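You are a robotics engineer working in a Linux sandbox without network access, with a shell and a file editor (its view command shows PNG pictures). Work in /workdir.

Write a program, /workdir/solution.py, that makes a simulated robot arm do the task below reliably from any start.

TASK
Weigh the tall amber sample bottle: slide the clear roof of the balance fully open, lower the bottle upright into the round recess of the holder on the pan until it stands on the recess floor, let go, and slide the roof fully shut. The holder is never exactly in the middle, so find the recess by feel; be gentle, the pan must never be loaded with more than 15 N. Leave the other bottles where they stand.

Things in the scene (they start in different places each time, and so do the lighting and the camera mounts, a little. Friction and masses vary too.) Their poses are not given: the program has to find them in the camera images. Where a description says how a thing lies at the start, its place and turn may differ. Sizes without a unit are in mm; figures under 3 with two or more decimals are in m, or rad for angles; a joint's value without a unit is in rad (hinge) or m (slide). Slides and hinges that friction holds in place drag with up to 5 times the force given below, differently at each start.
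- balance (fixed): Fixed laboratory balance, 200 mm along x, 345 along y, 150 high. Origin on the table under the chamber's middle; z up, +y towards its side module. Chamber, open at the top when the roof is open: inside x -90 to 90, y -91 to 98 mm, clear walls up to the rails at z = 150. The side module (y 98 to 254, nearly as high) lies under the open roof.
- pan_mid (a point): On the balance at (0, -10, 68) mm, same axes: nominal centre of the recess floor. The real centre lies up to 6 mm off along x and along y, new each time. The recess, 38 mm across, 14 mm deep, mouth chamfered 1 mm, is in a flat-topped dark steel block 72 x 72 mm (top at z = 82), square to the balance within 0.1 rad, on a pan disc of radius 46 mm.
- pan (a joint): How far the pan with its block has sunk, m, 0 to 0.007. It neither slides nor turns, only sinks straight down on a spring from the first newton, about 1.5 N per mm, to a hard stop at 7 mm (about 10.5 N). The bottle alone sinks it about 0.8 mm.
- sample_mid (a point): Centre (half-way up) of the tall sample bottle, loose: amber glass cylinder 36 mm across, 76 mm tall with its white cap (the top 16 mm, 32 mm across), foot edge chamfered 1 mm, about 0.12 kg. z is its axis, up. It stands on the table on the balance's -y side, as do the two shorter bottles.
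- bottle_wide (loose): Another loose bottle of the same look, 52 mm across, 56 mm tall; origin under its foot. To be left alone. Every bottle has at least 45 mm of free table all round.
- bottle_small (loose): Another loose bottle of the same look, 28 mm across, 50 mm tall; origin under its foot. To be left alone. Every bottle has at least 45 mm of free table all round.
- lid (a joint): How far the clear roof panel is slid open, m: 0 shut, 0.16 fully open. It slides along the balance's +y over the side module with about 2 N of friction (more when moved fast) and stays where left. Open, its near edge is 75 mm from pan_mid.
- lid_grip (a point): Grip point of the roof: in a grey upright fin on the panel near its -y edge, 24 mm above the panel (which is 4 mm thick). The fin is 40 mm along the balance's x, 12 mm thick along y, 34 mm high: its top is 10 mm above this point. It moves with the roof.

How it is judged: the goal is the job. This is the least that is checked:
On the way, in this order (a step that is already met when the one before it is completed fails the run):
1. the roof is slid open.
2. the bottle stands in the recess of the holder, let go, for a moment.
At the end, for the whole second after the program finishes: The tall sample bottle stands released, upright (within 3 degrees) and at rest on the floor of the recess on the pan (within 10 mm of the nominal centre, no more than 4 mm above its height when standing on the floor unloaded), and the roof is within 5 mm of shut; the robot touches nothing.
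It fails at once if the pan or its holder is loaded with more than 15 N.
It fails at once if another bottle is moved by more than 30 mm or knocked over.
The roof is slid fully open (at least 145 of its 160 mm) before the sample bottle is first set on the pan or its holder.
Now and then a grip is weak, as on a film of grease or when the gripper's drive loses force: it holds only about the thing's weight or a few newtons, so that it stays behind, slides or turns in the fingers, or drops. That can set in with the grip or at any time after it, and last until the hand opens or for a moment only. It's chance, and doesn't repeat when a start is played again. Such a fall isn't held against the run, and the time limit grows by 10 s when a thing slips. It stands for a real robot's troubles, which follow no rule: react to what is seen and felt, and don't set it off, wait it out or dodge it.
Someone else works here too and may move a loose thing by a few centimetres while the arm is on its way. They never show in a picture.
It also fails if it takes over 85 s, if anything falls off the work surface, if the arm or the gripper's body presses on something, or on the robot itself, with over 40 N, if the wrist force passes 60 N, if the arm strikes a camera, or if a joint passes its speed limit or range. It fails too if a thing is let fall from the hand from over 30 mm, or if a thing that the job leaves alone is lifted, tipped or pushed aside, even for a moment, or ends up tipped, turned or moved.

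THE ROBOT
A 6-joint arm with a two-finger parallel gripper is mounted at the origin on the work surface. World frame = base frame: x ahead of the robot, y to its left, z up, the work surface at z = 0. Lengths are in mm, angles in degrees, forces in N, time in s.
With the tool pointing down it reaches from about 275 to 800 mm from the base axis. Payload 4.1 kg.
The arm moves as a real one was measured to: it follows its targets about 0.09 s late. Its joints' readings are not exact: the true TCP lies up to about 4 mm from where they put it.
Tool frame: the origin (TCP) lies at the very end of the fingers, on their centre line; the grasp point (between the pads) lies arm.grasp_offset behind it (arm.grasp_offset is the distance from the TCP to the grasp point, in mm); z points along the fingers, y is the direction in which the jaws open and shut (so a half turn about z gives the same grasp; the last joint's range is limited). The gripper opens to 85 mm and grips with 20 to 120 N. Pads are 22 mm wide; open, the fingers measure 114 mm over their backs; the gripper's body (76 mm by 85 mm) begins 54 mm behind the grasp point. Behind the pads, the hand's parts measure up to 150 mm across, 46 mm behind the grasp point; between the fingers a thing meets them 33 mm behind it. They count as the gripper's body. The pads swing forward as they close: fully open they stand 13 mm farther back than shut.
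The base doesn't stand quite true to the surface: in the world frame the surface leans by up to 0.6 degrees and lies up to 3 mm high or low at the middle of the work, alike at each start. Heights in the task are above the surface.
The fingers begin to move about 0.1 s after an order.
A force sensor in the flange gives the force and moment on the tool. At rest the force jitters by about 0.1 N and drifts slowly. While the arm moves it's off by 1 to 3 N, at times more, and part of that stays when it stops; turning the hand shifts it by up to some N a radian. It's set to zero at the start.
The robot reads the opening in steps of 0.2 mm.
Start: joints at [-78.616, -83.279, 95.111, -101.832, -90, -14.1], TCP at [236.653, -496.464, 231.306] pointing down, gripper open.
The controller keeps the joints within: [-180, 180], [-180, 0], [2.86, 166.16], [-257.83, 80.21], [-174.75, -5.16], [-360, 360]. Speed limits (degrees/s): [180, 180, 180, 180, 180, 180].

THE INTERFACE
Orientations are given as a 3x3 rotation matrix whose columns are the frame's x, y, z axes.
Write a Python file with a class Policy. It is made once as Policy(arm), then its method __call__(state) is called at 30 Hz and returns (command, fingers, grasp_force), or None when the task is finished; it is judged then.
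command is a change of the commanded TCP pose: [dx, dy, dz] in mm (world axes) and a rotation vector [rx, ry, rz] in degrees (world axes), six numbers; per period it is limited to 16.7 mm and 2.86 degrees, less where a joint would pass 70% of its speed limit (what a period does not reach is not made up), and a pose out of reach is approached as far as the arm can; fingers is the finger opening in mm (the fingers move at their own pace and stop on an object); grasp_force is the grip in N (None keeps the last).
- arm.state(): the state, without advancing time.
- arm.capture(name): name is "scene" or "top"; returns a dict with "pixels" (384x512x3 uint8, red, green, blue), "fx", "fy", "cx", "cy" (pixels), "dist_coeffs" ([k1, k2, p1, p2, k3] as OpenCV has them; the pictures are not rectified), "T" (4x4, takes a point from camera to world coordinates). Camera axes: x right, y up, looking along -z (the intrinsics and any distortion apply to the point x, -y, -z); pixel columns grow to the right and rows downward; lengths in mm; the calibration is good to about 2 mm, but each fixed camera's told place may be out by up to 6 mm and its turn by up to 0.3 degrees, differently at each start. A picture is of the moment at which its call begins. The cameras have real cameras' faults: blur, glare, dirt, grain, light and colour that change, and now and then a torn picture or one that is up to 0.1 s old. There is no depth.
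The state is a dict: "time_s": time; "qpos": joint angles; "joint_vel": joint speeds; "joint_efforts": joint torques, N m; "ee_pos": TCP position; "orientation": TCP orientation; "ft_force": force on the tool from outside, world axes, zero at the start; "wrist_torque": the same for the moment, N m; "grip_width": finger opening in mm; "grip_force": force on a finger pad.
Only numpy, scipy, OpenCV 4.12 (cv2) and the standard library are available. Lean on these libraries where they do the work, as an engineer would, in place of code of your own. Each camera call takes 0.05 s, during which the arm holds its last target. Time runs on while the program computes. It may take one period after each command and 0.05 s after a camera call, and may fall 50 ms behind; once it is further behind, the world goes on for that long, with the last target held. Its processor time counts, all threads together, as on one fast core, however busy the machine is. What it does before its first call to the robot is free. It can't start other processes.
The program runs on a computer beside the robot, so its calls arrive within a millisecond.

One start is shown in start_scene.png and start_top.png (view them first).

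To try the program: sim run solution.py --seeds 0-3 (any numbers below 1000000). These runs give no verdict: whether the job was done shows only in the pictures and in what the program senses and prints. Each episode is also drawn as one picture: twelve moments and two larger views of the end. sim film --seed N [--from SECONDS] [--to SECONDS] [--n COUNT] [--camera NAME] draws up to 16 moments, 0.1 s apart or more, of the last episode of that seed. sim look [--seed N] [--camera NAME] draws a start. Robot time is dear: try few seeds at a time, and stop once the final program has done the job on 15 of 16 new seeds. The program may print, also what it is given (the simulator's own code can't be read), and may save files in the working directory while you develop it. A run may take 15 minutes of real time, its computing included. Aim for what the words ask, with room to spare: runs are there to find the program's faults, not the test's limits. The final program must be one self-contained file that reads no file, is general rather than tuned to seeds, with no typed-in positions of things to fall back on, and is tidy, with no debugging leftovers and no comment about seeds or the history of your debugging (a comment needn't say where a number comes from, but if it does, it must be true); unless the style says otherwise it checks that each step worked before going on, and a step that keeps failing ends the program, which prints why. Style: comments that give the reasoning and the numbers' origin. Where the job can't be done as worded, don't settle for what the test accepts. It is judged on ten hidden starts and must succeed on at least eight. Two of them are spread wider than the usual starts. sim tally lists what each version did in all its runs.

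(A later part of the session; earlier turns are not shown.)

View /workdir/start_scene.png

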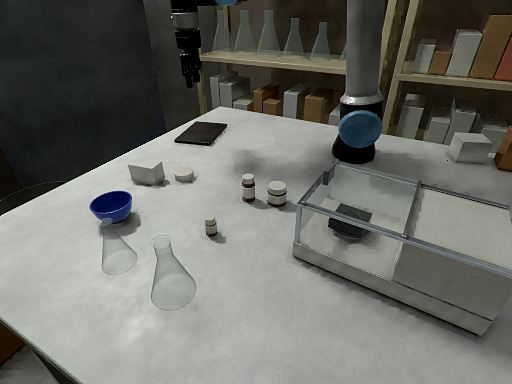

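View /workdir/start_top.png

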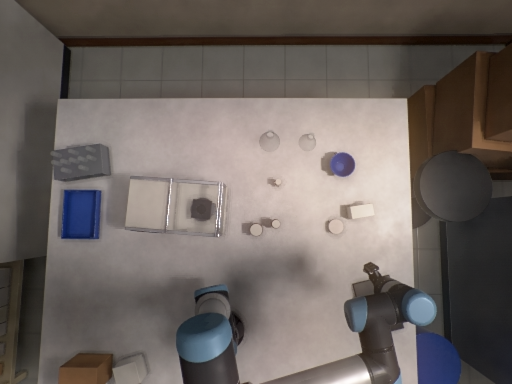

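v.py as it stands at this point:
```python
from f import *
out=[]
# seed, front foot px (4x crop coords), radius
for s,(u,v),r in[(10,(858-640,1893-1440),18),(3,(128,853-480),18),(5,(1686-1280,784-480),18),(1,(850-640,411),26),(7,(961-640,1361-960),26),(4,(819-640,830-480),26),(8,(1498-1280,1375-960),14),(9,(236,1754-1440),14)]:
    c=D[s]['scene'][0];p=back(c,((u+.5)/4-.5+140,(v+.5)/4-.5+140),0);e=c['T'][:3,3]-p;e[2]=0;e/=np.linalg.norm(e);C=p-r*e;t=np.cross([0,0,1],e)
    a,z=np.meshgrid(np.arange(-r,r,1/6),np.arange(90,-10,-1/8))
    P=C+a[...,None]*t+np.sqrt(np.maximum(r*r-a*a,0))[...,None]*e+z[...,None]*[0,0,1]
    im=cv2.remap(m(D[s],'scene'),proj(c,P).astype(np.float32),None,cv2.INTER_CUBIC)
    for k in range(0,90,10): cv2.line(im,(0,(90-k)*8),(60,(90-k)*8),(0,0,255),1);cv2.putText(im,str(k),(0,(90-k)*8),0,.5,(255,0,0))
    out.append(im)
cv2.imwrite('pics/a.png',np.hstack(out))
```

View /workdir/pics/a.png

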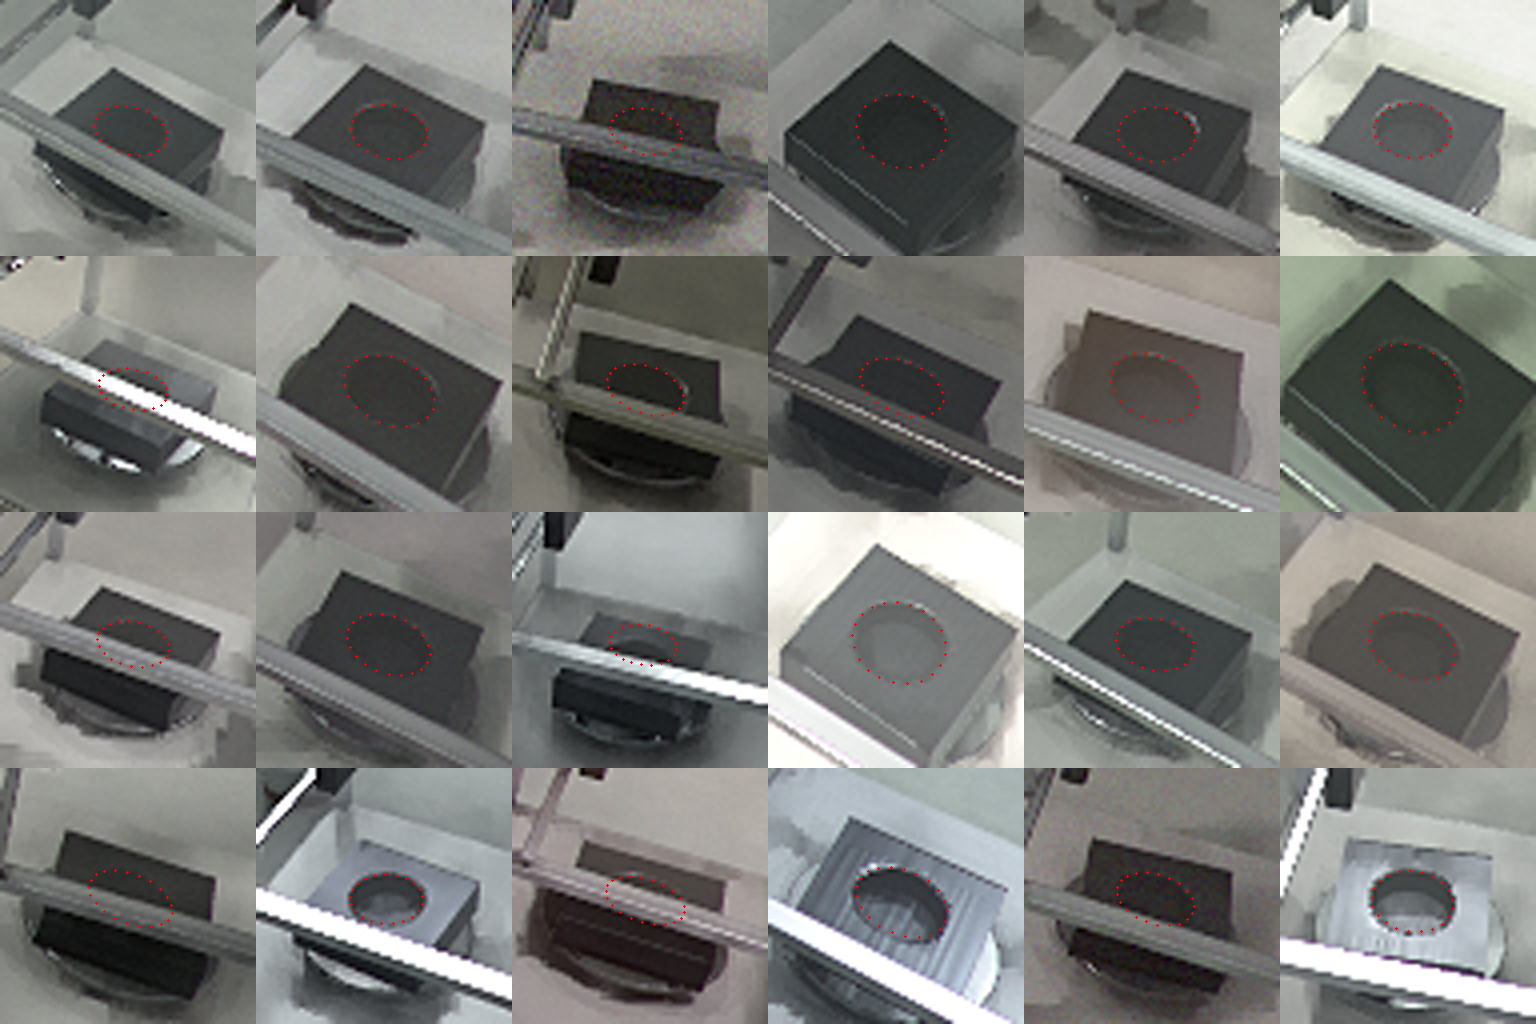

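```bash
cd /workdir; cat > t8.py <<'E'
exec(open('t1.py').read().split('out=[]')[0])
p=Policy(A(load('data/s11.pkl')));list(p.survey());v=p.look_past_balance();pl=p.table[p.from_balance(p.table)[:,1]<-100]
f,q,o=find_bottles(v,pl);f2,q2=find_upright(v,SAMPLE,pl[np.linalg.norm(pl-f,axis=1)>90]);print(f2,q2)
im,dr=crop(v,f2,60,5);dr(f2+18*heading(np.arange(0,6.28,.3)),(0,0,255));cv2.imwrite('pics/a.png',im)
E
python3 t8.py
```

View /workdir/pics/a.png

```text
  0.0 s  balance at [528. 192.], turned -13.4 deg, roof 38 mm ajar (score 0.37)
[ 251.5 -466.3   -7.9] 0.6311447355482314
```

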